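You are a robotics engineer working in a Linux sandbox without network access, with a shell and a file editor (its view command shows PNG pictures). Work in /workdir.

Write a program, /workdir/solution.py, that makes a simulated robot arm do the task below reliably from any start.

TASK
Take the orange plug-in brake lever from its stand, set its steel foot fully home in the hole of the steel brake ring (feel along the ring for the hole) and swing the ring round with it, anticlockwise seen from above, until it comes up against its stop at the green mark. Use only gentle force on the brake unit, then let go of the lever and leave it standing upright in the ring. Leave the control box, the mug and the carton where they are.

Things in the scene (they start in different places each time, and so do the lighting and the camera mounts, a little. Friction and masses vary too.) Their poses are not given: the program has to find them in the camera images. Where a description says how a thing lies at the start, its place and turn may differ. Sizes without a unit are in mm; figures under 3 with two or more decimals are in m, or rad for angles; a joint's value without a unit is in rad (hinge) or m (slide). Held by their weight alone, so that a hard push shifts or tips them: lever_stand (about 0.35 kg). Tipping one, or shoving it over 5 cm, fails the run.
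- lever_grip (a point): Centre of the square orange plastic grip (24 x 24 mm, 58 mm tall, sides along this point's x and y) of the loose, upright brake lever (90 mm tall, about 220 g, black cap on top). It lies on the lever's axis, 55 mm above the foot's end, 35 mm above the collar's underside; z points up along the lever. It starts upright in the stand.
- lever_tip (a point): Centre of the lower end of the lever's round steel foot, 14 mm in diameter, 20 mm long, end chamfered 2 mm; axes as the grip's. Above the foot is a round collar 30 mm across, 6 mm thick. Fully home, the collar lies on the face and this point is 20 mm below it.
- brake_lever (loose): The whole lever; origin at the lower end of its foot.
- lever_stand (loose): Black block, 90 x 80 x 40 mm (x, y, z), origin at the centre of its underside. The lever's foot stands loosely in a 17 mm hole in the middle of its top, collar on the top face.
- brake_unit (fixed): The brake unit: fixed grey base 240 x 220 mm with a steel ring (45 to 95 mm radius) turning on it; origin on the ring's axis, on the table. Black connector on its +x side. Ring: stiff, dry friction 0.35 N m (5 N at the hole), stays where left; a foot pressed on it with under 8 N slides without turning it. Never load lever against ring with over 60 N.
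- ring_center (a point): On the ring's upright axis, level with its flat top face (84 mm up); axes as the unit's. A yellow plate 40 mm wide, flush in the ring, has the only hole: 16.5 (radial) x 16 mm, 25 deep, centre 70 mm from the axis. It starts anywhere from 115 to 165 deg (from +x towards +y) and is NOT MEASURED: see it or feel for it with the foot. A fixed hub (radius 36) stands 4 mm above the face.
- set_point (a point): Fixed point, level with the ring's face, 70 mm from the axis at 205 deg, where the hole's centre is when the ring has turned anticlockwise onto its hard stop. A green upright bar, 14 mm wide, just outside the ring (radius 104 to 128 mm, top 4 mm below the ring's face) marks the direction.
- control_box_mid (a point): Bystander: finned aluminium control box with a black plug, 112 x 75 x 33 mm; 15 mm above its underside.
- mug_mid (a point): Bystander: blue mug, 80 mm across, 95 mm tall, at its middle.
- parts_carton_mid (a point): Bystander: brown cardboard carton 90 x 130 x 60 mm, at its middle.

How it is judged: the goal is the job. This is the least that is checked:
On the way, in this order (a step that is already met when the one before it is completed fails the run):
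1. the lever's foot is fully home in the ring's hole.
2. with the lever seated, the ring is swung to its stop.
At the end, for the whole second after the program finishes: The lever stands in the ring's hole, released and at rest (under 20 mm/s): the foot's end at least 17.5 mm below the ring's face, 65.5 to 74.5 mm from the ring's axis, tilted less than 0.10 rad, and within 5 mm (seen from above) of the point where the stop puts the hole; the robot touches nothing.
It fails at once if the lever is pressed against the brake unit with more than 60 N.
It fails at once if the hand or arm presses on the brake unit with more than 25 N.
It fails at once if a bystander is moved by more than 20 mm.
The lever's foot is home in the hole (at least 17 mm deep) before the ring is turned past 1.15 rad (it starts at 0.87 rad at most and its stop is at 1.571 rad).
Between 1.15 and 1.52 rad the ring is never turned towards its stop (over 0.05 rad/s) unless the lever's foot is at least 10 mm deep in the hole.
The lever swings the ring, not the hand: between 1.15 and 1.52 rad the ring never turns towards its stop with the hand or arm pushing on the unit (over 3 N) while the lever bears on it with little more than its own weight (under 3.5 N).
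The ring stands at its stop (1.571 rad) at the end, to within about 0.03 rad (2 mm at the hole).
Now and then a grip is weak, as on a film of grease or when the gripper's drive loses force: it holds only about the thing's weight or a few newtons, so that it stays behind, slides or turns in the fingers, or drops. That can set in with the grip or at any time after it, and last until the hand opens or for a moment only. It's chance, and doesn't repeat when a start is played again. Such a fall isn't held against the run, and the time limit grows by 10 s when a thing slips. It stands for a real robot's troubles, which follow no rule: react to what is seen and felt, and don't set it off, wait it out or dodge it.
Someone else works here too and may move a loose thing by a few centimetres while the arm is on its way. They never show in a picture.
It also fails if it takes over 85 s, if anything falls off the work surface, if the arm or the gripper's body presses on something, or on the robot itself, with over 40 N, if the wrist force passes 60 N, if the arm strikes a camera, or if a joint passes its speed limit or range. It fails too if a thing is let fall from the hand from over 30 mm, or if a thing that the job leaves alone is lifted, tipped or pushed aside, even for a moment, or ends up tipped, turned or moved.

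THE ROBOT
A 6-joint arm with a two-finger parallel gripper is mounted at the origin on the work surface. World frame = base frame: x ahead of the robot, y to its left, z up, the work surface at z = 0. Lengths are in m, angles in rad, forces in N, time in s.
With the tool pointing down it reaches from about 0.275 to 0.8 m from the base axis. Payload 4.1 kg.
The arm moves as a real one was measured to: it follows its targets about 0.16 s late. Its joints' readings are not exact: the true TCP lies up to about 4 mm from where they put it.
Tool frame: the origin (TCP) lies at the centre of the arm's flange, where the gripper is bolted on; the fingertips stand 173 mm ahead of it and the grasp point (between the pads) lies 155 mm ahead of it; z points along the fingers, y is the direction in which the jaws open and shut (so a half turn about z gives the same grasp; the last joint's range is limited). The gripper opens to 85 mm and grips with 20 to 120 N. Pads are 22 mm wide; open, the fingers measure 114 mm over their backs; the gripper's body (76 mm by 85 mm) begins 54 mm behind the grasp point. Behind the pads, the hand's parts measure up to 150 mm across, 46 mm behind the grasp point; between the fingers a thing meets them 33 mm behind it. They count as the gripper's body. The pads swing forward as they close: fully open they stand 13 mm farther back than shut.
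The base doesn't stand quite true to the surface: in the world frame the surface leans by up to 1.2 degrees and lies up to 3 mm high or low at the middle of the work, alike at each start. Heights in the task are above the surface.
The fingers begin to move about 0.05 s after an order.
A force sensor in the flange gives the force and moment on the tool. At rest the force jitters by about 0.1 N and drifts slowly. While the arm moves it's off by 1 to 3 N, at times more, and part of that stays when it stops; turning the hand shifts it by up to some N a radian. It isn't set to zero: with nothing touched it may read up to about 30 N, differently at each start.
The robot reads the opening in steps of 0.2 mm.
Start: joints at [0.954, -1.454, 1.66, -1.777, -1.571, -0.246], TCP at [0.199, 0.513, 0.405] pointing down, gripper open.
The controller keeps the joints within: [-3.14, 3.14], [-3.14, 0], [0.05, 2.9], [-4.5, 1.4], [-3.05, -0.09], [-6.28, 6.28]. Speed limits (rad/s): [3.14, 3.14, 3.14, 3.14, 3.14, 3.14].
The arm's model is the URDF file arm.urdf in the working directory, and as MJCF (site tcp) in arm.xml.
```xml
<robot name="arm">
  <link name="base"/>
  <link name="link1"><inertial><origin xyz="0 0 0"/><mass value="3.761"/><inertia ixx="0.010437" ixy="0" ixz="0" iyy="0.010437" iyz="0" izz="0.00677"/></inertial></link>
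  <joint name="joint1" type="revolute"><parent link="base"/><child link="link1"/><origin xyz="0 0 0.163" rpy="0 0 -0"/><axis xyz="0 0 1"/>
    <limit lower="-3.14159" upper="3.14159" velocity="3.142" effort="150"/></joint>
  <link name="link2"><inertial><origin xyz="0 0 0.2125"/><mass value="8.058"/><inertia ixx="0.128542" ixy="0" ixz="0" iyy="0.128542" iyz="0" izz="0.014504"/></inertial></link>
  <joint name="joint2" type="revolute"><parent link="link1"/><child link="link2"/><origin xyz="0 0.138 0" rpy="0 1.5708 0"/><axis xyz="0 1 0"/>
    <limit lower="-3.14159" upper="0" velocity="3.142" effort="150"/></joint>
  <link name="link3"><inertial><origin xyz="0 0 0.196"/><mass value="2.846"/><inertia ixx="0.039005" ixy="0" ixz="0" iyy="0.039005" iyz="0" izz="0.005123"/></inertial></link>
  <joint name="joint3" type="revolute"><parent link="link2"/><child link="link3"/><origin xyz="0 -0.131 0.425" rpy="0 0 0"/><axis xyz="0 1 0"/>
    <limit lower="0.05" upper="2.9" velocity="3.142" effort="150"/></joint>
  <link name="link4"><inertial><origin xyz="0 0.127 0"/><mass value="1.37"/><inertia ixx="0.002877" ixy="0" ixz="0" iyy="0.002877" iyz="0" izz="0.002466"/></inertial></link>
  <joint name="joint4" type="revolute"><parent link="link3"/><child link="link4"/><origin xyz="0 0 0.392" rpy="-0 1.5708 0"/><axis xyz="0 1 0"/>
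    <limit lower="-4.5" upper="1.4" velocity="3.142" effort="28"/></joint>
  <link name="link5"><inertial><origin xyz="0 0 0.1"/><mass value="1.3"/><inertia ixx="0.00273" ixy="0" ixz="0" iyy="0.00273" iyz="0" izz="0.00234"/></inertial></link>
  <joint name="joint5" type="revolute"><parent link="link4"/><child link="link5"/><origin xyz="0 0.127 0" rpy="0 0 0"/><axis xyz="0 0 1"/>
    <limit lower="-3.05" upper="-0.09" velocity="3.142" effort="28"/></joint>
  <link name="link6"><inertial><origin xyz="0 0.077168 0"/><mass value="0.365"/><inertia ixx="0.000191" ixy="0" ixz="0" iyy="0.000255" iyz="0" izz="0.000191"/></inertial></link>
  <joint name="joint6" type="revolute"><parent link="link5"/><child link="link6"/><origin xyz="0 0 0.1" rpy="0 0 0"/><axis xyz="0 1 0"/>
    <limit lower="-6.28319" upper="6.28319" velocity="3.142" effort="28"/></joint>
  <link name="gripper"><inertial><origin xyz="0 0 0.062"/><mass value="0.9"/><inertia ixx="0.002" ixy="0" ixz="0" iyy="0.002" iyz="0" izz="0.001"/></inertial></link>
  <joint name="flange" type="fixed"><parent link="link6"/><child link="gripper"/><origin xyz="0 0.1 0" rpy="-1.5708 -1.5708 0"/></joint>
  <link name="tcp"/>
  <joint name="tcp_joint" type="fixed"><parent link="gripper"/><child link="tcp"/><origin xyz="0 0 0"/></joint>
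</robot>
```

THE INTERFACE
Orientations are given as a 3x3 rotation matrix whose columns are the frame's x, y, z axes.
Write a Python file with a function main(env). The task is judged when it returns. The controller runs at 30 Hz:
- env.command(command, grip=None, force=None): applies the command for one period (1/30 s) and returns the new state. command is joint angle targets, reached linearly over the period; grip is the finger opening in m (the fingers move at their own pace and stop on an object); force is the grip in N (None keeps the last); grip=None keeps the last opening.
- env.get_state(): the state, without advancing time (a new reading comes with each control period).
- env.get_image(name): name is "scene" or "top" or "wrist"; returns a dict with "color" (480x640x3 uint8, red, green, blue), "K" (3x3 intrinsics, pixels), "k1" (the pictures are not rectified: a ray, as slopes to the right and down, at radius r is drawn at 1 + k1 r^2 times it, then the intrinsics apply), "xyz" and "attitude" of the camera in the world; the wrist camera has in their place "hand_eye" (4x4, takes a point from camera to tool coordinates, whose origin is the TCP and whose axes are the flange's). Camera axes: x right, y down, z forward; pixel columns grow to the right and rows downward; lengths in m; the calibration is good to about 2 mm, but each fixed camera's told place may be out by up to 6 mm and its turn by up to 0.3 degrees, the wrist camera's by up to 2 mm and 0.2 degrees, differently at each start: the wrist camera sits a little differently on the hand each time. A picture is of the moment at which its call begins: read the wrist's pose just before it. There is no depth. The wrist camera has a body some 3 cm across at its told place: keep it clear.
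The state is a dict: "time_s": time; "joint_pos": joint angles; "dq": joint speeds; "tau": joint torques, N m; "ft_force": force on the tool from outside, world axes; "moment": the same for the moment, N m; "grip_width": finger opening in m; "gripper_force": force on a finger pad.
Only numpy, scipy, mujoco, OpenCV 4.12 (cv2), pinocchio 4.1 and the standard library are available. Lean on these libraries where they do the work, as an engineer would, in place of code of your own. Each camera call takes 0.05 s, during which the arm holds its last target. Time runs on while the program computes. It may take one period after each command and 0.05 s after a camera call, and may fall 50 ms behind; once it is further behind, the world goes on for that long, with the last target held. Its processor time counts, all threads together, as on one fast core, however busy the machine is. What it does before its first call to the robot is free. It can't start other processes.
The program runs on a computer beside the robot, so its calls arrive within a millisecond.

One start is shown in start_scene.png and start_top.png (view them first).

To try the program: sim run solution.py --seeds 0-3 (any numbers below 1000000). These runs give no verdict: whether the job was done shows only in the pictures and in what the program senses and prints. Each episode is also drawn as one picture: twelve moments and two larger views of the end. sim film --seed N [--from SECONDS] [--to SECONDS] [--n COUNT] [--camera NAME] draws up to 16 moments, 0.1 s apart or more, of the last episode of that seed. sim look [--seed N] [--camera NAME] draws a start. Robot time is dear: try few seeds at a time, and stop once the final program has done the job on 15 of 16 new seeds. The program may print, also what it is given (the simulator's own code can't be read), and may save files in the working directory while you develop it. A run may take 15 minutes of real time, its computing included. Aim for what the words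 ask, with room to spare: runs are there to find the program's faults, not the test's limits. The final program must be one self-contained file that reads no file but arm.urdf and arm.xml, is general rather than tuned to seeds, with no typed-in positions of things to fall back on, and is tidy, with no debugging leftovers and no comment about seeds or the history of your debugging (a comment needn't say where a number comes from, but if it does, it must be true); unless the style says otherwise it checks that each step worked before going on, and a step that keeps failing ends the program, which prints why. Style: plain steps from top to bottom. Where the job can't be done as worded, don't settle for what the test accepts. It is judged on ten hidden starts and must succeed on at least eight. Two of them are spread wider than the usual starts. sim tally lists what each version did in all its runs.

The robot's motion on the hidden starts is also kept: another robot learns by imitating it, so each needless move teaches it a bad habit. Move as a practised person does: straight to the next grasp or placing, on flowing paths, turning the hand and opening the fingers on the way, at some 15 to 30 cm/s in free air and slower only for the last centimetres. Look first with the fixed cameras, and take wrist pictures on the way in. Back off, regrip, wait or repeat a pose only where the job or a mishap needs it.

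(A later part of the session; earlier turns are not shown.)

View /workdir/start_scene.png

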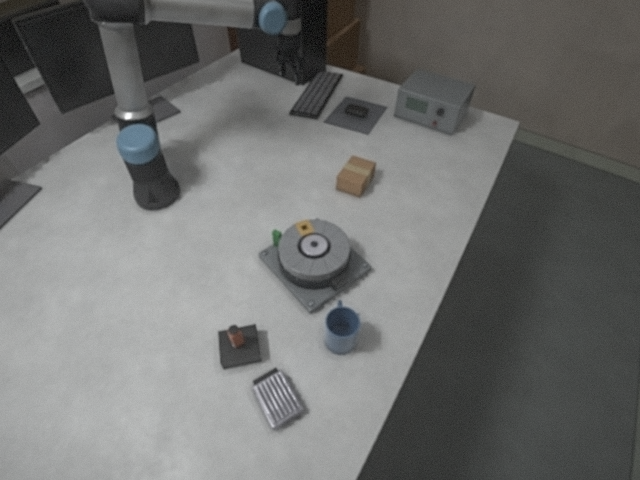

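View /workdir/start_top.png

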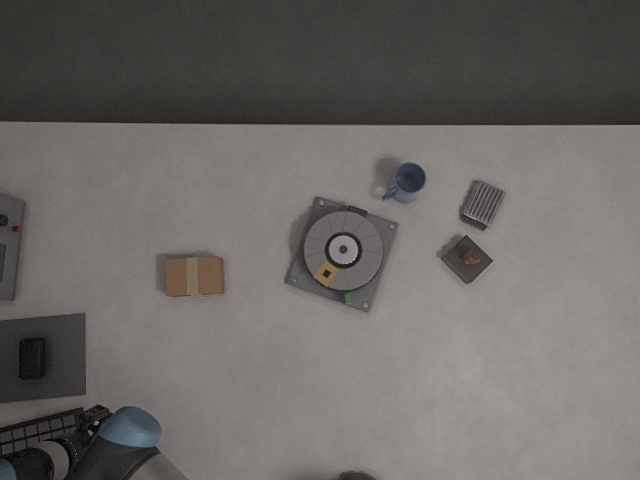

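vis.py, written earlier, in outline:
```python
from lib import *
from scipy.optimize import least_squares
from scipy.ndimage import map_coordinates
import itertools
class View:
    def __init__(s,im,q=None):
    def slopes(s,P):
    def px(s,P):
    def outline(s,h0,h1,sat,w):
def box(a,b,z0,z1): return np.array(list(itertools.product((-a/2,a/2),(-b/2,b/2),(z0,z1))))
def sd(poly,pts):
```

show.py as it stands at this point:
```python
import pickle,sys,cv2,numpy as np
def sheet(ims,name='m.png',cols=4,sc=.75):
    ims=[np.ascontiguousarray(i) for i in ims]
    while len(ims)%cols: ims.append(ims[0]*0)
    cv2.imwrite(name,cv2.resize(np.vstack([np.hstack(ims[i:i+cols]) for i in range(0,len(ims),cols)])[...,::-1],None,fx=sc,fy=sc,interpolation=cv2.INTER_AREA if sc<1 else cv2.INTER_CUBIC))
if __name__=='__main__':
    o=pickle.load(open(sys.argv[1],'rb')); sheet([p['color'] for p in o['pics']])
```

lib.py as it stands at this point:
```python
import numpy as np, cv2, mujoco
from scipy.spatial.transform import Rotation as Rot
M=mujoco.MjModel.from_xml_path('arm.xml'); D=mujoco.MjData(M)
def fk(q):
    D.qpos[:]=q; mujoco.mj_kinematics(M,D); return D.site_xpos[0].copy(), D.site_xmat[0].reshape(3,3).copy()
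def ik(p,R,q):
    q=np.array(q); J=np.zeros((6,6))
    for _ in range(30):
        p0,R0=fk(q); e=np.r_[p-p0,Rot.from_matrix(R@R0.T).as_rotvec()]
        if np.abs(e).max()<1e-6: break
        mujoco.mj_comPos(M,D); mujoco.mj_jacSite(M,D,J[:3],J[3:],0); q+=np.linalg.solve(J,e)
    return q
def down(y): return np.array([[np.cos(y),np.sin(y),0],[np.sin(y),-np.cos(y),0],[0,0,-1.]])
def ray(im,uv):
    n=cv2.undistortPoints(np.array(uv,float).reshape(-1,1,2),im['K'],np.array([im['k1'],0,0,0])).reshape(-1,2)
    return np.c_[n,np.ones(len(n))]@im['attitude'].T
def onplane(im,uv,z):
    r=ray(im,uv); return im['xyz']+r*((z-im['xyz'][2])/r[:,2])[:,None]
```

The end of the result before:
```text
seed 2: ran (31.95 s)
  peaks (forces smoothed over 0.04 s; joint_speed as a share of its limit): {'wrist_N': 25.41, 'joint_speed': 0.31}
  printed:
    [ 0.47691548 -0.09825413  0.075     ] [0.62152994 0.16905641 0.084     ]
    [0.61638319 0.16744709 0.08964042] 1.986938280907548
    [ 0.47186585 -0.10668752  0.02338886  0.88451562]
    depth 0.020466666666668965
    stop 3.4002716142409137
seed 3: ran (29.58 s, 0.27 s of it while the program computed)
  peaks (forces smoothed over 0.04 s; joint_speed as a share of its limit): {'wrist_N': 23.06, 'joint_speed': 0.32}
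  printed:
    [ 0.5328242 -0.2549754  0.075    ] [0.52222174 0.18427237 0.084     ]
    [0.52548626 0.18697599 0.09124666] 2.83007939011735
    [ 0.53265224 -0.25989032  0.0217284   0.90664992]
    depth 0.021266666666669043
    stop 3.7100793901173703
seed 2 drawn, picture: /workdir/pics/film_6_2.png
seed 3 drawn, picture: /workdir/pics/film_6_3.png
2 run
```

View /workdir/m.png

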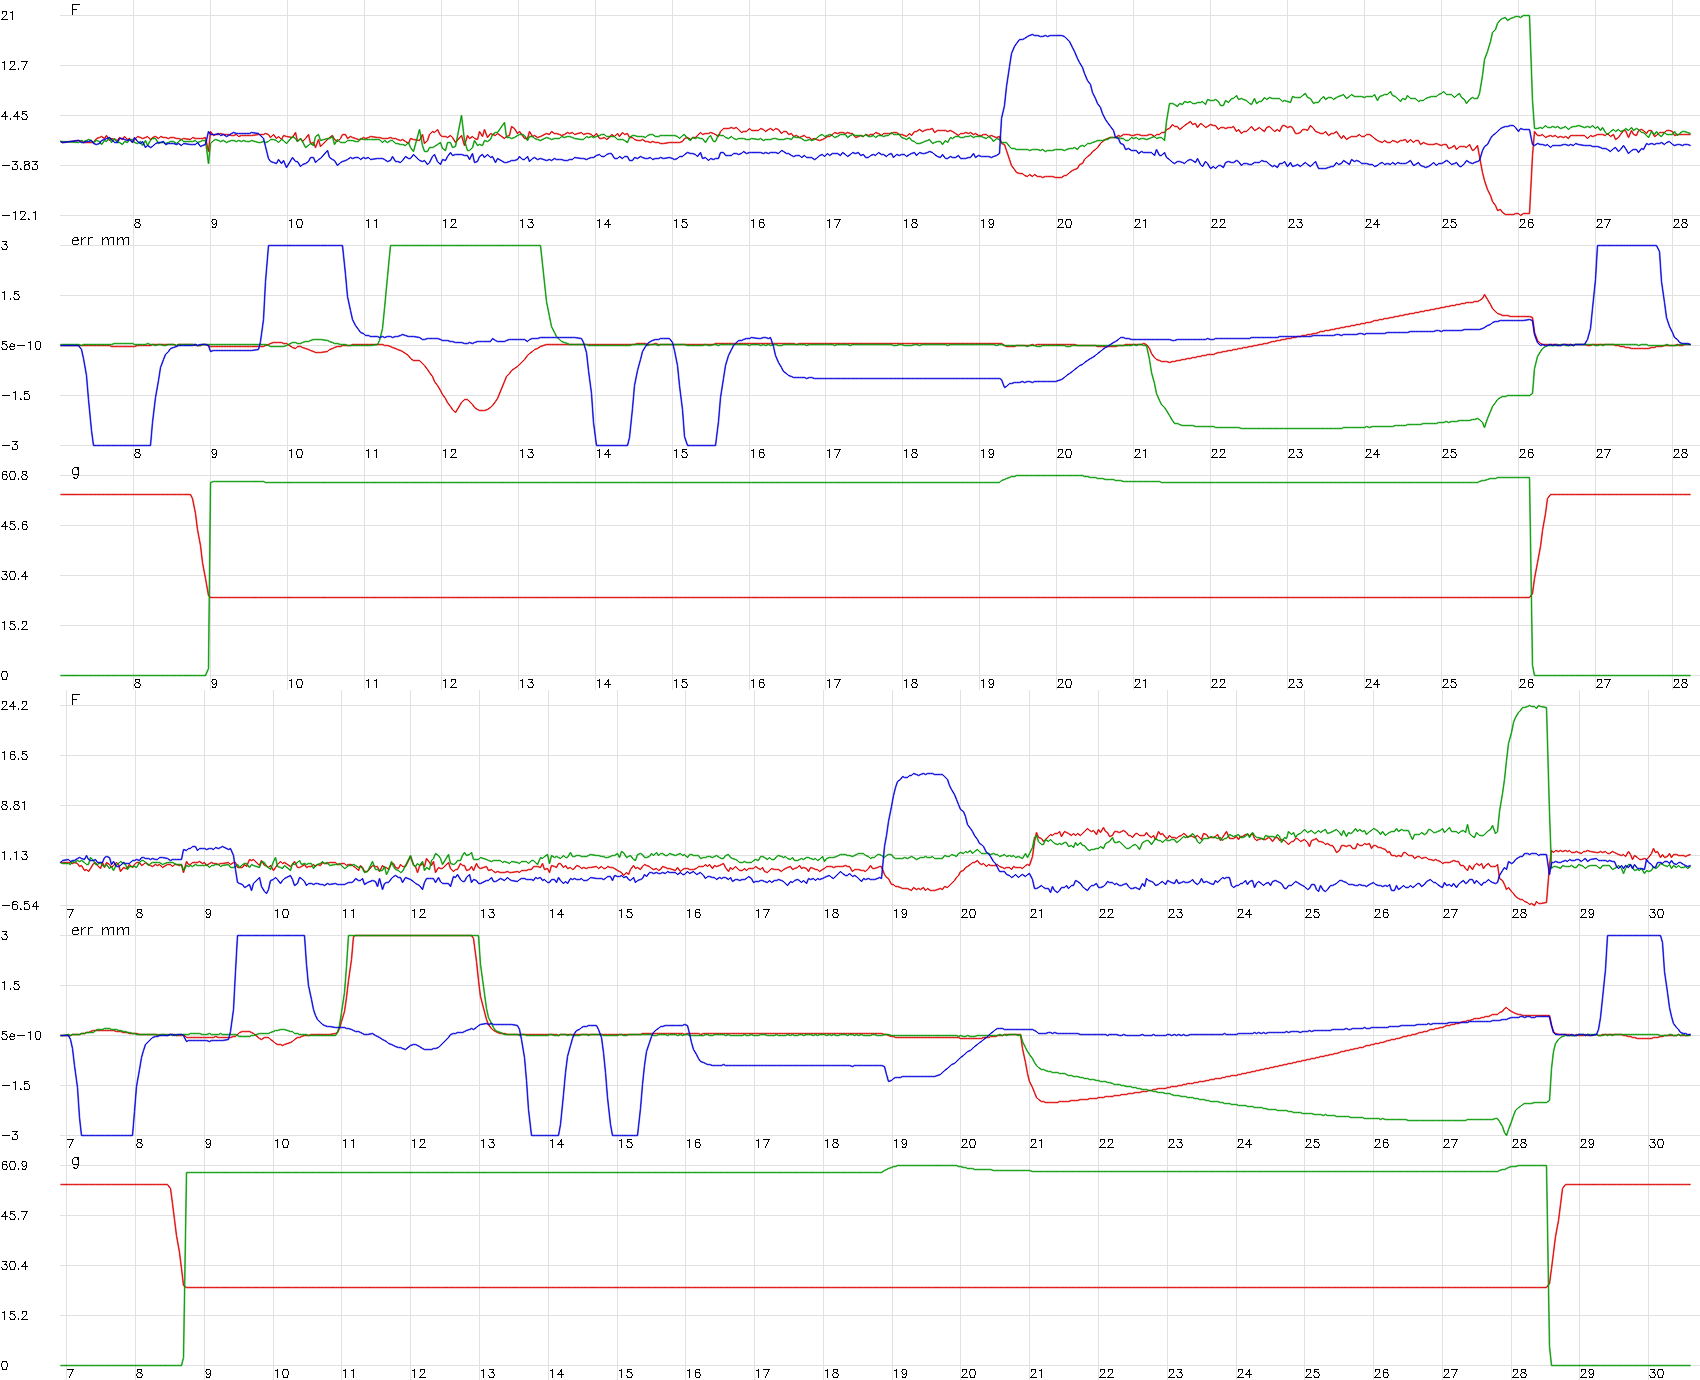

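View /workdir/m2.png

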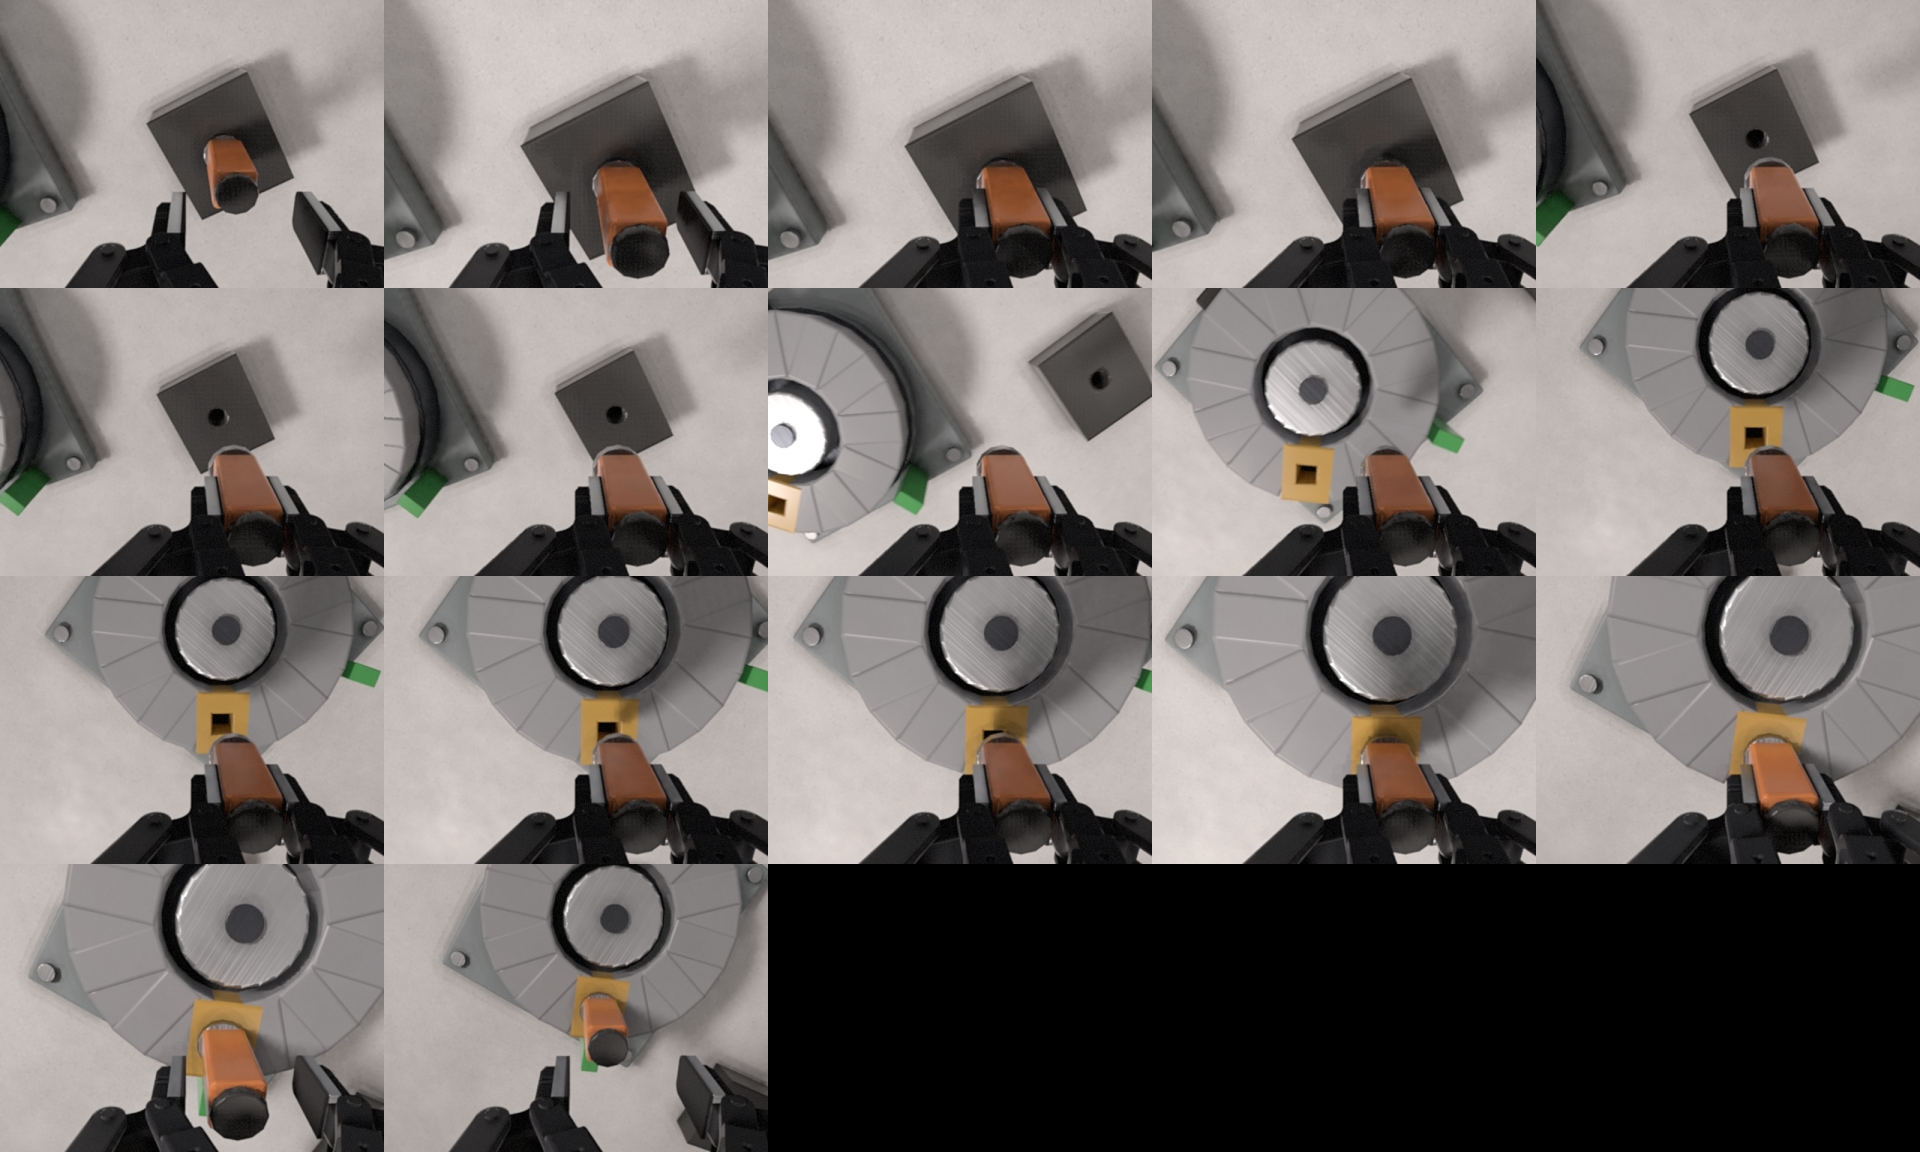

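```bash
cd /workdir; ls d; cat > t3.py <<'E'
from vis import *; from show import *; import glob,time
np.set_printoptions(precision=2,suppress=True,linewidth=150)
ims=[]
for f in sorted(glob.glob('d/p2*')):
    o=pickle.load(open(f,'rb'))
    for i in (4,7,10,12,15,16):
        im=o['pics'][i]; v=View(im,im['s']['joint_pos'])
        I=cv2.resize(v.rgb[160:480,280:540],None,fx=2,fy=2)
        for args,col in (((3,27,.25,(1,-.5,-.5)),(0,255,0)),((30,60,.2,(.5,.5,-1)),(0,255,255))):
            try: c,n=v.outline(*args)
            except Exception: continue
            for q in c: cv2.circle(I,tuple(((q-[280,160]+.5)*2).astype(int)),0,col)
        print(i,v.hsv[330,400],v.hsv[240,345]); ims.append(I)
sheet(ims,'m2.png',4,.9)
E
python3 t3.py
```

View /workdir/m2.png

```text
p1_1799220030473.pkl
p1_1799220031129.pkl
p2_1799220412239.pkl
p2_1799220417967.pkl
start_1799219935614.pkl
start_1799219937110.pkl
4 [22.31  0.71 86.33] [276.16   0.03  60.91]
7 [17.68  0.47 93.25] [247.45   0.03  61.18]
10 [ 21.16   0.53 137.85] [200.77   0.02 128.95]
12 [ 19.68   0.49 145.62] [ 41.26   0.49 167.88]
15 [ 20.93   0.53 145.62] [ 40.91   0.51 170.67]
16 [ 22.05   0.59 175.41] [ 38.41   0.54 164.03]
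4 [ 23.42   0.68 111.2 ] [16.68  0.04 54.4 ]
7 [19.23  0.42 95.17] [347.34   0.01  45.74]
10 [ 19.82   0.51 103.74] [240.97   0.01 128.88]
12 [ 18.67   0.44 102.22] [ 39.33   0.55 158.22]
15 [ 20.36   0.55 109.13] [ 39.24   0.56 164.92]
16 [ 22.38   0.58 143.67] [ 39.16   0.55 163.7 ]
```

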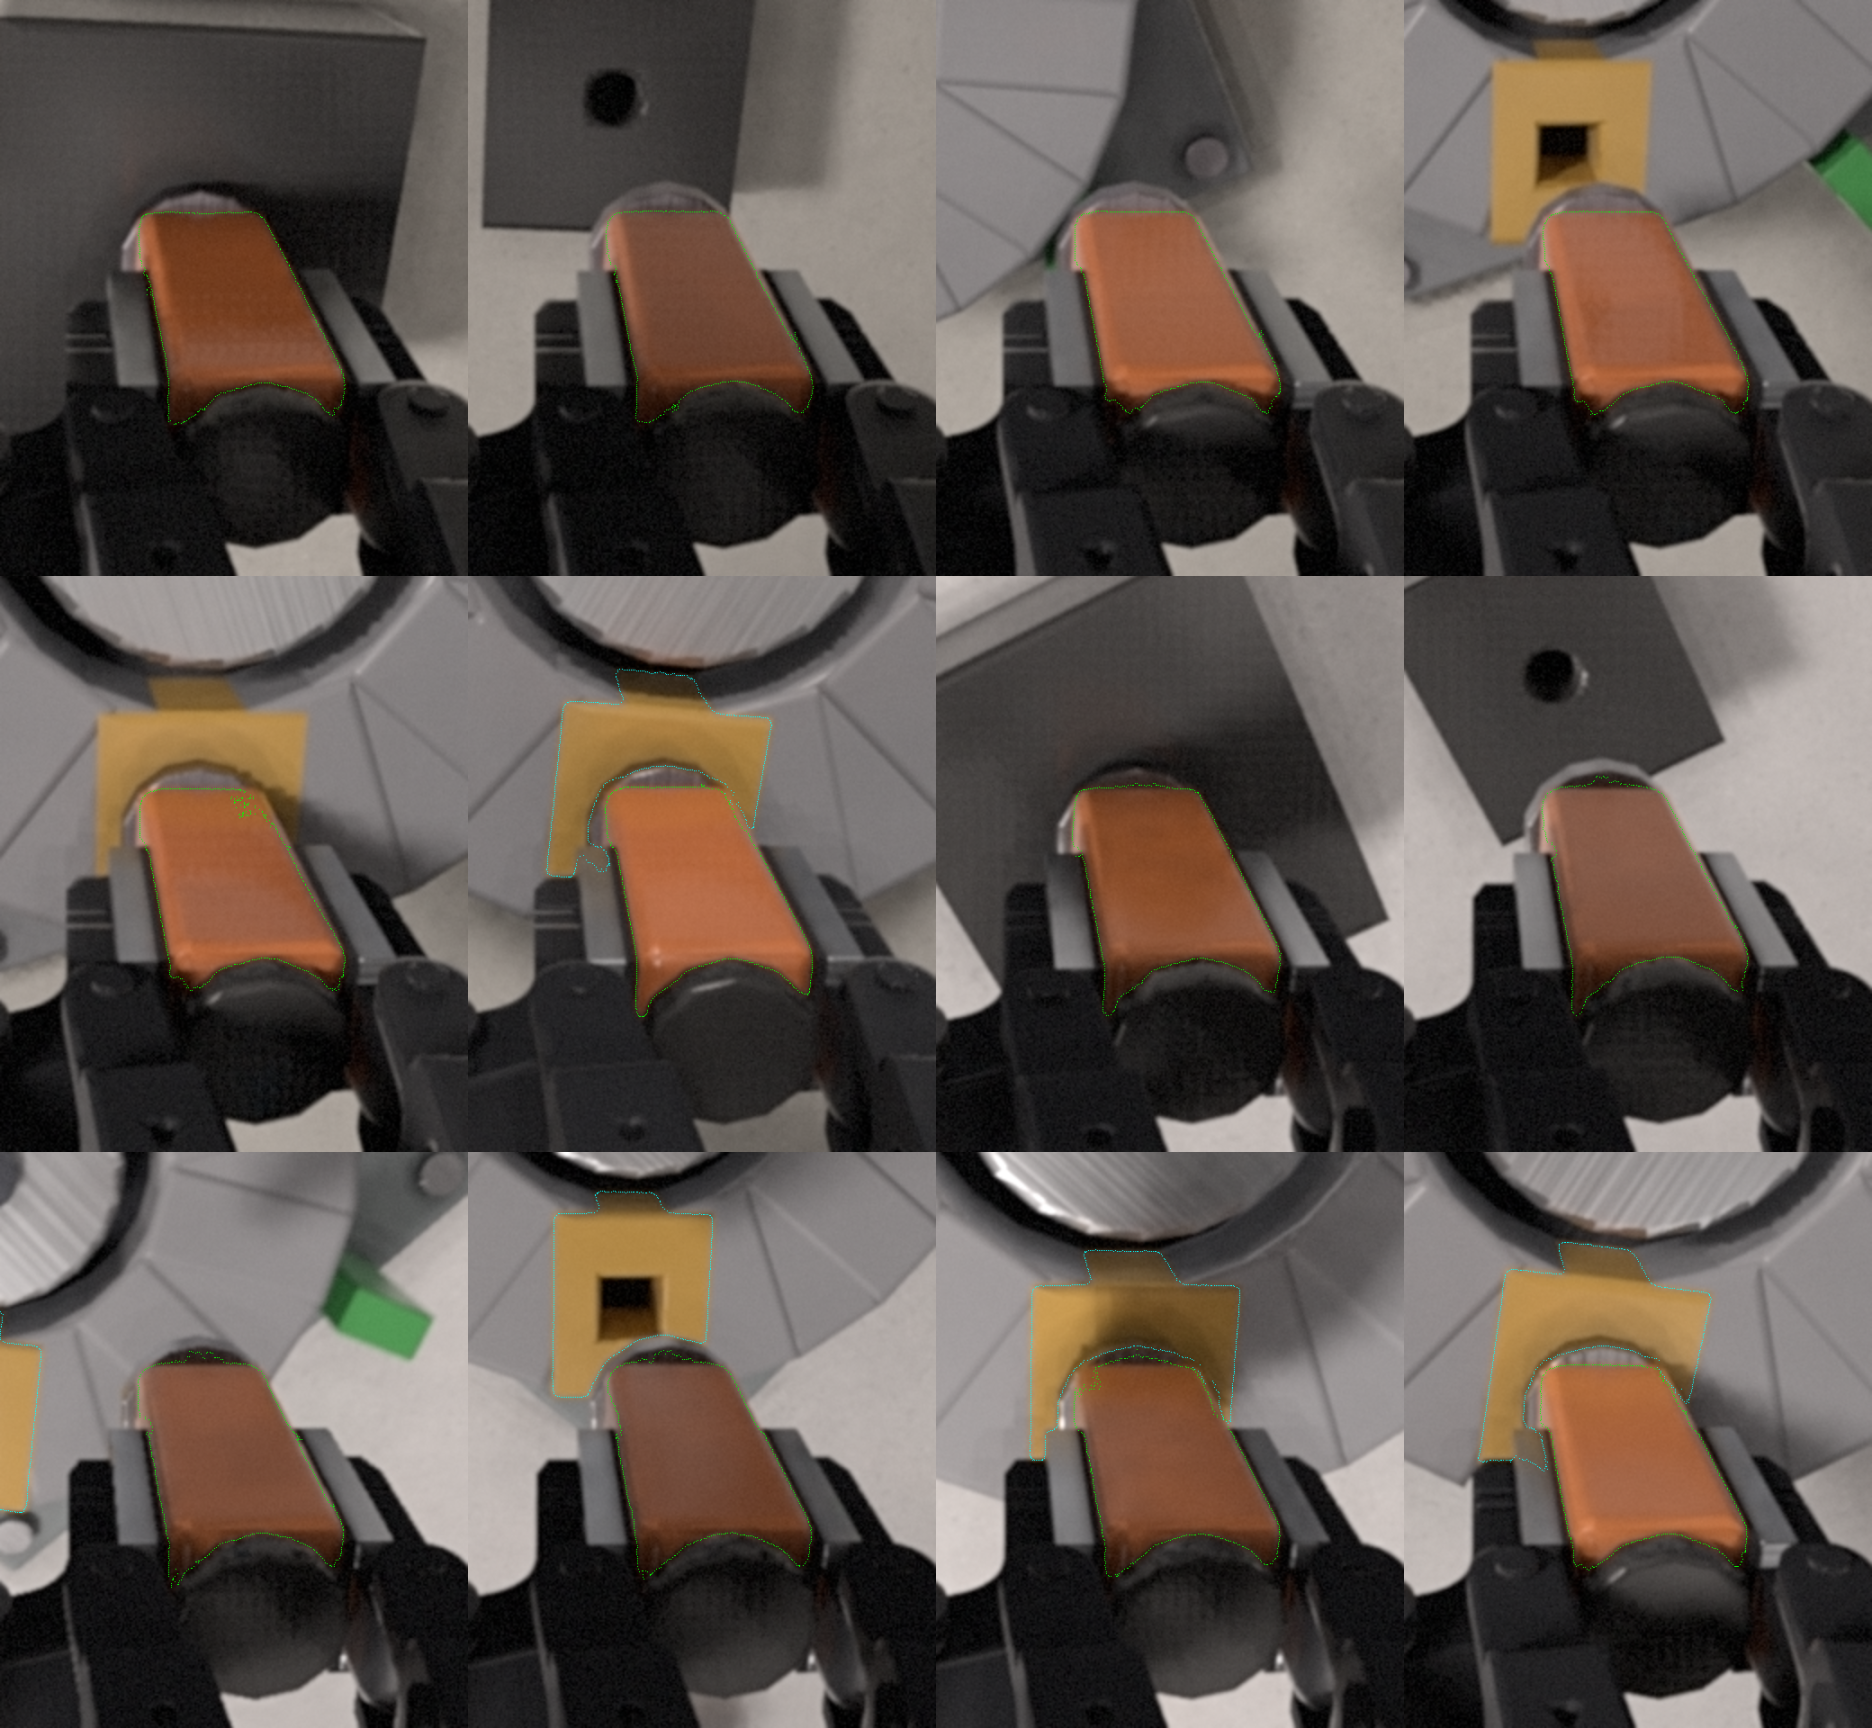

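```bash
cd /workdir; cat > part1.py <<'E'
"""Plug the brake lever into the brake ring and swing the ring to its stop."""
import itertools

import cv2
import mujoco
import numpy as np
from scipy.ndimage import map_coordinates
from scipy.optimize import least_squares
from scipy.spatial.transform import Rotation

cv2.setNumThreads(1)

# Robot
DT = 1 / 30
CAMERA_TIME = 0.05
LAG = 0.15              # the arm trails its target by this long
GRASP_POINT = 0.155     # ahead of the flange
SPEED, ACCEL = 0.28, 0.5
TURN_ARM = 0.2          # metres of travel that a radian of turning counts as
OPEN, SHUT = 0.058, 0.0
GRIP_FORCE, FIRM_FORCE = 60, 110

# Lever, in a frame at the centre of its grip with z towards the cap
TIP = np.array([0, 0, -0.055])
FOOT_LENGTH = 0.020
HOLD_ABOVE = 0.008      # holding it above the middle keeps the cap clear of the palm
GRIP_IN_STAND = 0.075

# Brake unit
FACE_HEIGHT = 0.084
HOLE_RADIUS = 0.070
MARK_RADIUS = 0.116
CARRY_CLEARANCE = 0.038

UP = np.array([0, 0, 1.0])


class Mishap(Exception):
    """A step did not work."""


# ---------------------------------------------------------------- geometry

def frame(position=(0, 0, 0), turn=(0, 0, 0)):
    T = np.eye(4)
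    T[:3, :3] = cv2.Rodrigues(np.array(turn, float))[0]
    T[:3, 3] = position
    return T


def apply(T, points):
    return points @ T[:3, :3].T + T[:3, 3]


def heading(vector):
    return np.arctan2(vector[1], vector[0])


def radial(angle):
    return np.array([np.cos(angle), np.sin(angle), 0])


def nearest(angle, to, period=2 * np.pi):
    return angle + period * np.round((to - angle) / period)


def hand_frame(pose):
    """Frame at the grasp point for pose = (x, y, z, yaw, pitch); at pitch 0 it points down."""
    T = frame(pose[:3])
    T[:3, :3] = Rotation.from_euler("ZXY", [pose[3], np.pi, pose[4]]).as_matrix()
    return T


def box(x, y, z):
    return np.array(list(itertools.product(x, y, z)), float)


def cylinder(radius, z0, z1):
    return np.array([radius * radial(a) + z * UP for a in np.arange(12) * np.pi / 6 for z in (z0, z1)])


# ---------------------------------------------------------------- vision

# Colours: hue range, least saturation, and the mix of R, G, B in which the edges show best.
ORANGE = ((2, 28), 0.22, (1, -1, 0))
YELLOW = ((31, 62), 0.25, (0.5, 0.5, -1))
GREEN = ((100, 160), 0.18, (-0.5, 1, -0.5))

# Shapes: corners, radius of the rounding round them, and parts that may stand in front.
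CAP = cylinder(0.0122, 0.029, 0.0345)
COLLAR = cylinder(0.015, -0.035, -0.029)
FOOT = cylinder(0.007, -0.055, -0.035)
GRIP = (box((-0.010, 0.010), (-0.010, 0.010), (-0.027, 0.027)), 0.002, CAP)
PLATE = (box((-0.025, 0.025), (-0.020, 0.020), (0,)), 0, None)
MARK = (box((-0.012, 0.012), (-0.007, 0.007), (-0.05, 0)), 0, None)


def outside_hull(corners, points):
    """Signed distance of 2-D points from the convex hull of the corners."""
    hull = corners[cv2.convexHull(corners.astype(np.float32), returnPoints=False)[:, 0]]
    hull, points = hull @ [1, 1j], points @ [1, 1j]
    edges = np.roll(hull, -1) - hull
    along = (points[:, None] - hull) / edges
    distance = np.abs((along - np.clip(along.real, 0, 1)) * edges).min(1)
    return np.where(along.imag.min(1) < 0, distance, -distance)


class View:
    """One picture, with the pose of its camera."""

    def __init__(self, image, camera, white, hand=None):
        self.rgb, self.K, self.k1 = image["color"], image["K"], image["k1"]
        self.camera, self.hand = camera, hand
        self.from_world = np.linalg.inv(camera)
        self.gain = (128 / white).astype(np.float32)
        self.focal = self.K[0, 0]

    def project(self, points):
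        """World points in the rectified picture, in pixels from its centre."""
        c = apply(self.from_world, points)
        return self.focal * c[:, :2] / np.maximum(c[:, 2:], 0.01)

    def pixels(self, points):
        flat = self.project(points)
        return flat * (1 + self.k1 * (flat ** 2).sum(1, keepdims=True) / self.focal ** 2) + self.K[:2, 2]

    def scale(self, point):
        """Pixels per metre at a world point."""
        return self.focal / max(apply(self.from_world, point)[2], 0.01)

    def sees(self, point, margin):
        return np.all(np.abs(self.project(point[None])[0]) + margin * self.scale(point) < (320, 240))

    def at_height(self, flat, height):
        ray = self.camera[:3, :3] @ np.append(flat, self.focal)
        return self.camera[:3, 3] + ray * (height - self.camera[2, 3]) / ray[2]

    def blobs(self, colour, near=None, radius=None):
        """Patches of a colour as (area, centre, outline, hue), rectified, the largest first."""
        (hue0, hue1), saturation, mix = colour
        low, high = np.array([0, 0]), np.array([640, 480])
        if near is not None:
            middle, half = self.pixels(near[None])[0], radius * self.scale(near)
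            low, high = (np.clip(middle + s * half, 0, high).astype(int) for s in (-1, 1))
            if np.any(high - low < 12):
                return []
        rgb = cv2.GaussianBlur(self.rgb[low[1]:high[1], low[0]:high[0]] * self.gain, (0, 0), 0.8)
        hsv = cv2.cvtColor(rgb, cv2.COLOR_RGB2HSV)
        strength = rgb @ np.float32(mix)
        mask = (cv2.inRange(hsv, (hue0, saturation, 25), (hue1, 1, 999)) > 0) & (strength > 6)
        count, labels, stats, _ = cv2.connectedComponentsWithStats(mask.astype(np.uint8))
        found = []
        for label in 1 + np.argsort(-stats[1:, cv2.CC_STAT_AREA])[:1 if near is not None else 12]:
            if stats[label, cv2.CC_STAT_AREA] < 12:
                break
            patch = labels == label
            patch &= strength > 0.45 * np.median(strength[patch])       # leaves out dim reflections
            contours = cv2.findContours(patch.astype(np.uint8), cv2.RETR_EXTERNAL, cv2.CHAIN_APPROX_NONE)[0]
            outline = self._sharpen(max(contours, key=len)[:, 0].astype(float), strength) + low
            flat = self.focal * cv2.undistortPoints(outline[:, None], self.K, np.array([self.k1, 0, 0, 0]))[:, 0]
            found.append((patch.sum(), (flat.min(0) + flat.max(0)) / 2, flat, np.median(hsv[patch, 0])))
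        return found

    @staticmethod
    def _sharpen(contour, strength):
        """Thin out a contour and move each point across it to where the colour falls off fastest."""
        normal = (np.roll(contour, -2, 0) - np.roll(contour, 2, 0)) @ [[0, 1], [-1, 0]]
        normal /= np.linalg.norm(normal, axis=1, keepdims=True) + 1e-9
        every = 1 + len(contour) // 130
        contour, normal = contour[::every], normal[::every]
        steps = np.arange(-4, 4.1, 0.5)
        across = contour[:, None] + steps[:, None] * normal[:, None]
        profile = map_coordinates(strength, [across[..., 1], across[..., 0]], order=1, mode="nearest")
        fall = np.maximum(-np.diff(profile, axis=1), 0) ** 3 + 1e-9
        return contour + normal * (fall @ (steps[1:] - 0.25) / fall.sum(1))[:, None]

    def clear_of(self, outline, solids):
        """The part of an outline that does not border on any of the solids."""
        for corners in solids:
            outline = outline[outside_hull(self.project(corners), outline) > 3]
        return outline

    def fit(self, shape, outline, guess, spread, rounds=(4.0, 0.7)):
        """Pose at which a shape's silhouette lies on an outline, and the share of it that does.

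        spread: how far the guess may be out along and about its own axes (0 holds one fixed).
        """
        corners, rounding, cover = shape
        spread = np.array(spread, float)
        if len(outline) < 12:
            return guess, 0.0

        def pose(x):
            change = np.zeros(6)
            change[spread > 0] = x * spread[spread > 0]
            return guess @ frame(change[:3], change[3:])

        def residuals(x):
            T = pose(x)
            gaps = outside_hull(self.project(apply(T, corners)), outline) - rounding * self.scale(T[:3, 3])
            if cover is not None:
                gaps = np.maximum(gaps, -outside_hull(self.project(apply(T, cover)), outline))
            return np.append(gaps, 0.5 * x)

        x = np.zeros(np.count_nonzero(spread))
        for tolerance in rounds:
            result = least_squares(residuals, x, loss="soft_l1" if tolerance > 1 else "cauchy",
                                   f_scale=tolerance, max_nfev=8, ftol=3e-3)
            x = result.x
        return pose(x), np.mean(np.abs(result.fun[:len(outline)]) < 1.2)


def survey(view):
    """From a fixed camera: the lever's pose, the hole's pose (x outwards) and the swing to the stop."""
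    def candidates(colour, height, least, most):
        for area, centre, outline, hue in view.blobs(colour):
            point = view.at_height(centre, height)
            if least < area / view.scale(point) ** 2 * 1e6 < most and 0.25 < np.hypot(*point[:2]) < 0.85:
                yield point, outline, hue

    levers = [c for c in candidates(ORANGE, GRIP_IN_STAND, 80, 3000) if c[2] < 23]
    marks = list(candidates(GREEN, FACE_HEIGHT - 0.02, 100, 2500))
    pairs = [(p, m) for p in candidates(YELLOW, FACE_HEIGHT, 900, 2800) for m in marks
             if 0.05 < np.linalg.norm(p[0] - m[0]) < 0.16]
    if not levers or not pairs:
        return None

    def triangle(hole, mark):
        """The hole's direction from the ring's axis, and the angle from there to the mark."""
        side = np.linalg.norm((mark - hole)[:2])
        cosine = (HOLE_RADIUS ** 2 + MARK_RADIUS ** 2 - side ** 2) / (2 * HOLE_RADIUS * MARK_RADIUS)
        swing = np.arccos(np.clip(cosine, -1, 1))
        return heading(mark - hole) - heading(MARK_RADIUS * radial(swing) - HOLE_RADIUS * radial(0)), swing

    (hole, plate_outline, _), (mark, mark_outline, _) = pairs[0]
    angle, swing = triangle(hole, mark)
    in_plane = (0.01, 0.01, 0, 0, 0, 0.05)
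    hole = view.fit(PLATE, plate_outline, frame(hole, angle * UP), in_plane)[0][:3, 3]
    mark[2] = FACE_HEIGHT - 0.004
    mark = view.fit(MARK, mark_outline, frame(mark, (angle + swing) * UP), in_plane)[0][:3, 3]
    angle, swing = triangle(hole, mark)
    point, outline, _ = levers[0]
    lever = fit_upright(view, outline, frame(point), 0)[0]
    return lever, frame(hole, angle * UP), swing


def fit_upright(view, outline, guess, height_spread):
    spread = (0.01, 0.01, height_spread, 0, 0, 0.5)
    trials = [view.fit(GRIP, outline[::2], guess @ frame(turn=turn * UP), spread, rounds=(1.5,))
              for turn in (0, np.pi / 6, -np.pi / 6)]
    return view.fit(GRIP, outline, max(trials, key=lambda t: t[1])[0], spread, rounds=(0.7,))


def see_standing_lever(view, guess, radius=0.09):
    """The pose of the upright lever within some centimetres of the guess, or None."""
    for _, centre, outline, _ in view.blobs(ORANGE, guess[:3, 3], radius):
        start = guess.copy()
        start[:3, 3] = view.at_height(centre, guess[2, 3])
        if view.sees(start[:3, 3], 0.025):
            pose, agreement = fit_upright(view, outline, start, 0.005)
            if agreement > 0.65:
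                return pose
    return None


def fingers(view):
    """Solids for the two fingers, shut on the lever."""
    return [apply(view.hand, box((-0.011, 0.011), (s * 0.012, s * 0.03), (-0.04, 0.018))) for s in (-1, 1)]


def see_held_lever(view, held, spread):
    """The lever's pose in the hand, looked for near where it was, or None."""
    guess = view.hand @ held
    for _, _, outline, _ in view.blobs(ORANGE, guess[:3, 3], 0.045):
        pose, agreement = view.fit(GRIP, view.clear_of(outline, fingers(view)[:1]), guess, spread)
        if agreement > 0.55:
            return np.linalg.inv(view.hand) @ pose
    return None


def see_hole(view, guess, held):
    """The hole's pose from the yellow plate round it, or None if too little of that shows."""
    if view.sees(guess[:3, 3], 0.025):
        for _, _, outline, _ in view.blobs(YELLOW, guess[:3, 3], 0.055):
            lever = apply(view.hand @ held, np.vstack([COLLAR, CAP, FOOT]))
            visible = view.clear_of(outline, fingers(view) + [lever])
            pose, agreement = view.fit(PLATE, visible, guess, (0.01, 0.01, 0.005, 0, 0, 0.1))
            if agreement * len(visible) > 0.5 * len(outline) and np.linalg.norm((pose - guess)[:3, 3]) < 0.03:
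                return pose
    return None
E
cat > t4.py <<'E'
from part1 import *; import lib,pickle,glob,time
np.set_printoptions(precision=2,suppress=True,linewidth=170)
def fixed(im):
    T=np.eye(4);T[:3,:3]=im['attitude'];T[:3,3]=im['xyz']
    return View(im,T,np.median(im['color'][200:440:6,100:540:6].reshape(-1,3),0))
def wrist(im,w):
    p,R=lib.fk(im['s']['joint_pos']); T=np.eye(4);T[:3,:3]=R;T[:3,3]=p
    return View(im,T@im['hand_eye'],w,T@frame((0,0,.155)))
def d(T): return None if T is None else (T[:3,3]*1000,np.degrees(Rotation.from_matrix(T[:3,:3]).as_euler('ZYX')))
if __name__=='__main__':
  for f in sorted(glob.glob('d/p[12]*')):
    o=pickle.load(open(f,'rb'))
    for c in ('scene','top'):
        t=time.process_time(); r=survey(fixed(o[c])); print(c,r and (d(r[0]),d(r[1]),r[2]),round(time.process_time()-t,3))
    L,H,sw=r; w=np.median(o['pics'][1]['color'][:300:6,::6].reshape(-1,3),0)
    for i in (range(10,16) if 'p1' in f else (1,2,3)):
        v=wrist(o['pics'][i],w); t=time.process_time(); x=see_standing_lever(v,L); print(' L',i,d(x),round(time.process_time()-t,3)); L=L if x is None else x
    if 'p2' in f:
        v=wrist(o['pics'][4],w); yaw=heading(v.hand[:3,0]); held=np.linalg.inv(v.hand)@frame(L[:3,3],yaw*UP); print(d(held))
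        held=see_held_lever(v,held,(.0005,.003,.0005,0,0,0)); print(d(held))
        for i in range(4,17):
            v=wrist(o['pics'][i],w); t=time.process_time(); x=see_held_lever(v,held,(.005,0,.01,0,.1,0)); t1=time.process_time(); h=see_hole(v,H,held); H=H if h is None else h
            print(' ',i,d(x),round(t1-t,3),'hole',d(h),round(time.process_time()-t1,3))
E
python3 t4.py
```

```text
scene None 0.214
top ((array([ 545.42, -267.1 ,   75.  ]), array([-28.68,   0.  ,   0.  ])), (array([549.75,  78.79,  84.  ]), array([126.11,   0.  ,   0.  ])), np.float64(1.042402701066213)) 0.188
 L 10 (array([ 542.48, -268.46,   81.77]), array([-29.85,   0.  ,   0.  ])) 0.111
 L 11 (array([ 541.22, -269.68,   75.8 ]), array([-26.95,   0.  ,   0.  ])) 0.127
 L 12 (array([ 541.27, -269.65,   75.46]), array([-26.93,   0.  ,   0.  ])) 0.13
 L 13 (array([ 540.65, -270.15,   74.83]), array([-27.43,   0.  ,   0.  ])) 0.135
 L 14 (array([ 540.26, -270.63,   75.37]), array([-31.51,   0.  ,   0.  ])) 0.14
 L 15 (array([ 539.85, -270.84,   75.38]), array([-31.22,   0.  ,   0.  ])) 0.143
scene ((array([ 621.82, -223.23,   75.  ]), array([22.67,  0.  ,  0.  ])), (array([533.86, 202.22,  84.  ]), array([-179.45,    0.  ,    0.  ])), np.float64(0.7622450423343633)) 0.221
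top ((array([ 616.59, -215.71,   75.  ]), array([-13.3,   0. ,   0. ])), (array([528.65, 208.63,  84.  ]), array([-177.97,    0.  ,    0.  ])), np.float64(0.7258861983339538)) 0.131
 L 10 (array([ 620.79, -225.69,   77.23]), array([-18.98,   0.  ,   0.  ])) 0.145
 L 11 (array([ 621.05, -225.62,   74.61]), array([-16.18,   0.  ,   0.  ])) 0.125
 L 12 (array([ 621.16, -225.57,   75.07]), array([-15.73,   0.  ,   0.  ])) 0.125
 L 13 (array([ 620.87, -225.92,   74.86]), array([-15.88,   0.  ,   0.  ])) 0.132
 L 14 (array([ 621.32, -225.85,   76.58]), array([-14.77,   0.  ,   0.  ])) 0.188
 L 15 (array([ 620.95, -226.04,   75.97]), array([-14.9,   0. ,   0. ])) 0.19
scene ((array([ 531.03, -257.12,   75.  ]), array([-21.44,   0.  ,   0.  ])), (array([521.7 , 188.17,  84.  ]), array([162.65,   0.  ,   0.  ])), np.float64(0.8090872868629405)) 0.238
top ((array([ 533.53, -262.76,   75.  ]), array([-38.14,   0.  ,   0.  ])), (array([522.76, 184.28,  84.  ]), array([163.71,   0.  ,   0.  ])), np.float64(0.783725386741975)) 0.182
 L 1 (array([ 532.54, -260.25,   77.41]), array([-39.56,   0.  ,   0.  ])) 0.061
 L 2 (array([ 532.38, -259.9 ,   76.25]), array([-40.05,   0.  ,   0.  ])) 0.072
 L 3 (array([ 532.28, -260.02,   76.56]), array([-38.39,   0.  ,   0.  ])) 0.067
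(array([-0.35,  0.34,  8.33]), array([  0.  ,  -0.03, 180.  ]))
(array([-0.27,  0.13,  8.43]), array([  0.  ,  -0.03, 180.  ]))
  4 (array([-0.29,  0.13,  8.5 ]), array([ -0.  ,   0.04, 180.  ])) 0.017 hole None 0.0
  5 (array([-0.29,  0.13,  8.59]), array([ -0.  ,   0.13, 180.  ])) 0.017 hole None 0.0
  6 (array([-0.29,  0.13,  8.82]), array([ -0.  ,   0.29, 180.  ])) 0.019 hole None 0.0
  7 (array([-0.41,  0.13,  9.12]), array([ -0.  ,   0.28, 180.  ])) 0.019 hole None 0.0
  8 (array([-0.38,  0.13,  9.03]), array([ -0.  ,   0.26, 180.  ])) 0.025 hole None 0.0
  9 (array([-0.44,  0.13,  9.07]), array([ -0.  ,   0.32, 180.  ])) 0.051 hole None 0.001
  10 (array([-0.72,  0.13,  9.58]), array([ -0. ,   0.4, 180. ])) 0.048 hole (array([528.12, 185.16,  95.27]), array([162.48,   0.  ,   0.  ])) 0.06
  11 (array([-0.5 ,  0.13,  9.17]), array([ -0.  ,   0.34, 180.  ])) 0.036 hole (array([525.31, 187.11,  90.89]), array([162.13,   0.  ,   0.  ])) 0.032
  12 (array([-0.52,  0.13,  9.21]), array([ -0.  ,   0.37, 180.  ])) 0.047 hole (array([525.64, 187.15,  91.8 ]), array([162.14,   0.  ,   0.  ])) 0.039
  13 (array([-0.56,  0.13,  9.22]), array([ -0.  ,   0.31, 180.  ])) 0.043 hole None 0.039
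  14 (array([-0.72,  0.13,  9.5 ]), array([ -0.  ,   0.36, 180.  ])) 0.041 hole None 0.042
  15 (array([-0.8 ,  0.13,  9.38]), array([ -0.  ,   0.17, 180.  ])) 0.039 hole None 0.047
  16 (array([-0.4 ,  0.13,  8.96]), array([ -0.  ,   0.49, 180.  ])) 0.037 hole None 0.025
scene ((array([468.18, -99.91,  75.  ]), array([-35.49,   0.  ,   0.  ])), (array([612.06, 173.7 ,  84.  ]), array([115.03,   0.  ,   0.  ])), np.float64(1.2953591091255658)) 0.112
top ((array([ 477.46, -103.86,   75.  ]), array([-38.15,   0.  ,   0.  ])), (array([621.84, 168.93,  84.  ]), array([115.12,   0.  ,   0.  ])), np.float64(1.2890760307808762)) 0.121
 L 1 (array([ 471.29, -107.52,   78.93]), array([-41.28,   0.  ,   0.  ])) 0.091
 L 2 (array([ 471.32, -106.57,   76.98]), array([-39.99,   0.  ,   0.  ])) 0.144
 L 3 (array([ 471.39, -106.56,   77.72]), array([-39.28,   0.  ,   0.  ])) 0.16
(array([-0.61,  0.23,  8.84]), array([  0.  ,  -0.03, 179.99]))
(array([-0.34,  0.09,  8.6 ]), array([  0.  ,  -0.03, 179.99]))
  4 (array([-0.35,  0.09,  8.65]), array([ -0.  ,   0.02, 179.99])) 0.019 hole None 0.0
  5 (array([-0.41,  0.09,  8.83]), array([ -0.  ,   0.06, 179.99])) 0.022 hole None 0.0
  6 (array([-0.39,  0.09,  8.92]), array([ -0.  ,   0.12, 179.99])) 0.022 hole None 0.0
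  7 (array([-0.38,  0.09,  9.01]), array([ -0.  ,   0.25, 179.99])) 0.022 hole None 0.0
  8 (array([-0.51,  0.09,  9.12]), array([ -0.  ,   0.14, 179.99])) 0.026 hole None 0.0
  9 (array([-0.28,  0.09,  8.7 ]), array([ -0.  ,   0.05, 179.99])) 0.028 hole None 0.0
  10 (array([-0.64,  0.09,  9.33]), array([ -0.  ,   0.07, 179.99])) 0.024 hole (array([618.26, 166.94,  92.02]), array([113.48,   0.  ,   0.  ])) 0.033
  11 (array([-0.6 ,  0.09,  9.32]), array([ -0.  ,   0.07, 179.99])) 0.023 hole (array([616.97, 167.89,  89.56]), array([113.85,   0.  ,   0.  ])) 0.025
  12 (array([-0.44,  0.09,  9.16]), array([ -0.  ,   0.12, 179.99])) 0.024 hole (array([616.93, 167.89,  89.5 ]), array([113.81,   0.  ,   0.  ])) 0.021
  13 (array([-0.42,  0.09,  9.03]), array([ -0.  ,   0.07, 179.99])) 0.023 hole None 0.024
  14 (array([-0.43,  0.09,  8.99]), array([ -0.  ,   0.06, 179.99])) 0.022 hole None 0.026
  15 (array([-0.42,  0.09,  8.77]), array([  0.  ,  -0.08, 179.99])) 0.023 hole None 0.026
  16 (array([-0.96,  0.09,  9.7 ]), array([ -0.  ,   0.17, 179.99])) 0.025 hole None 0.031
```

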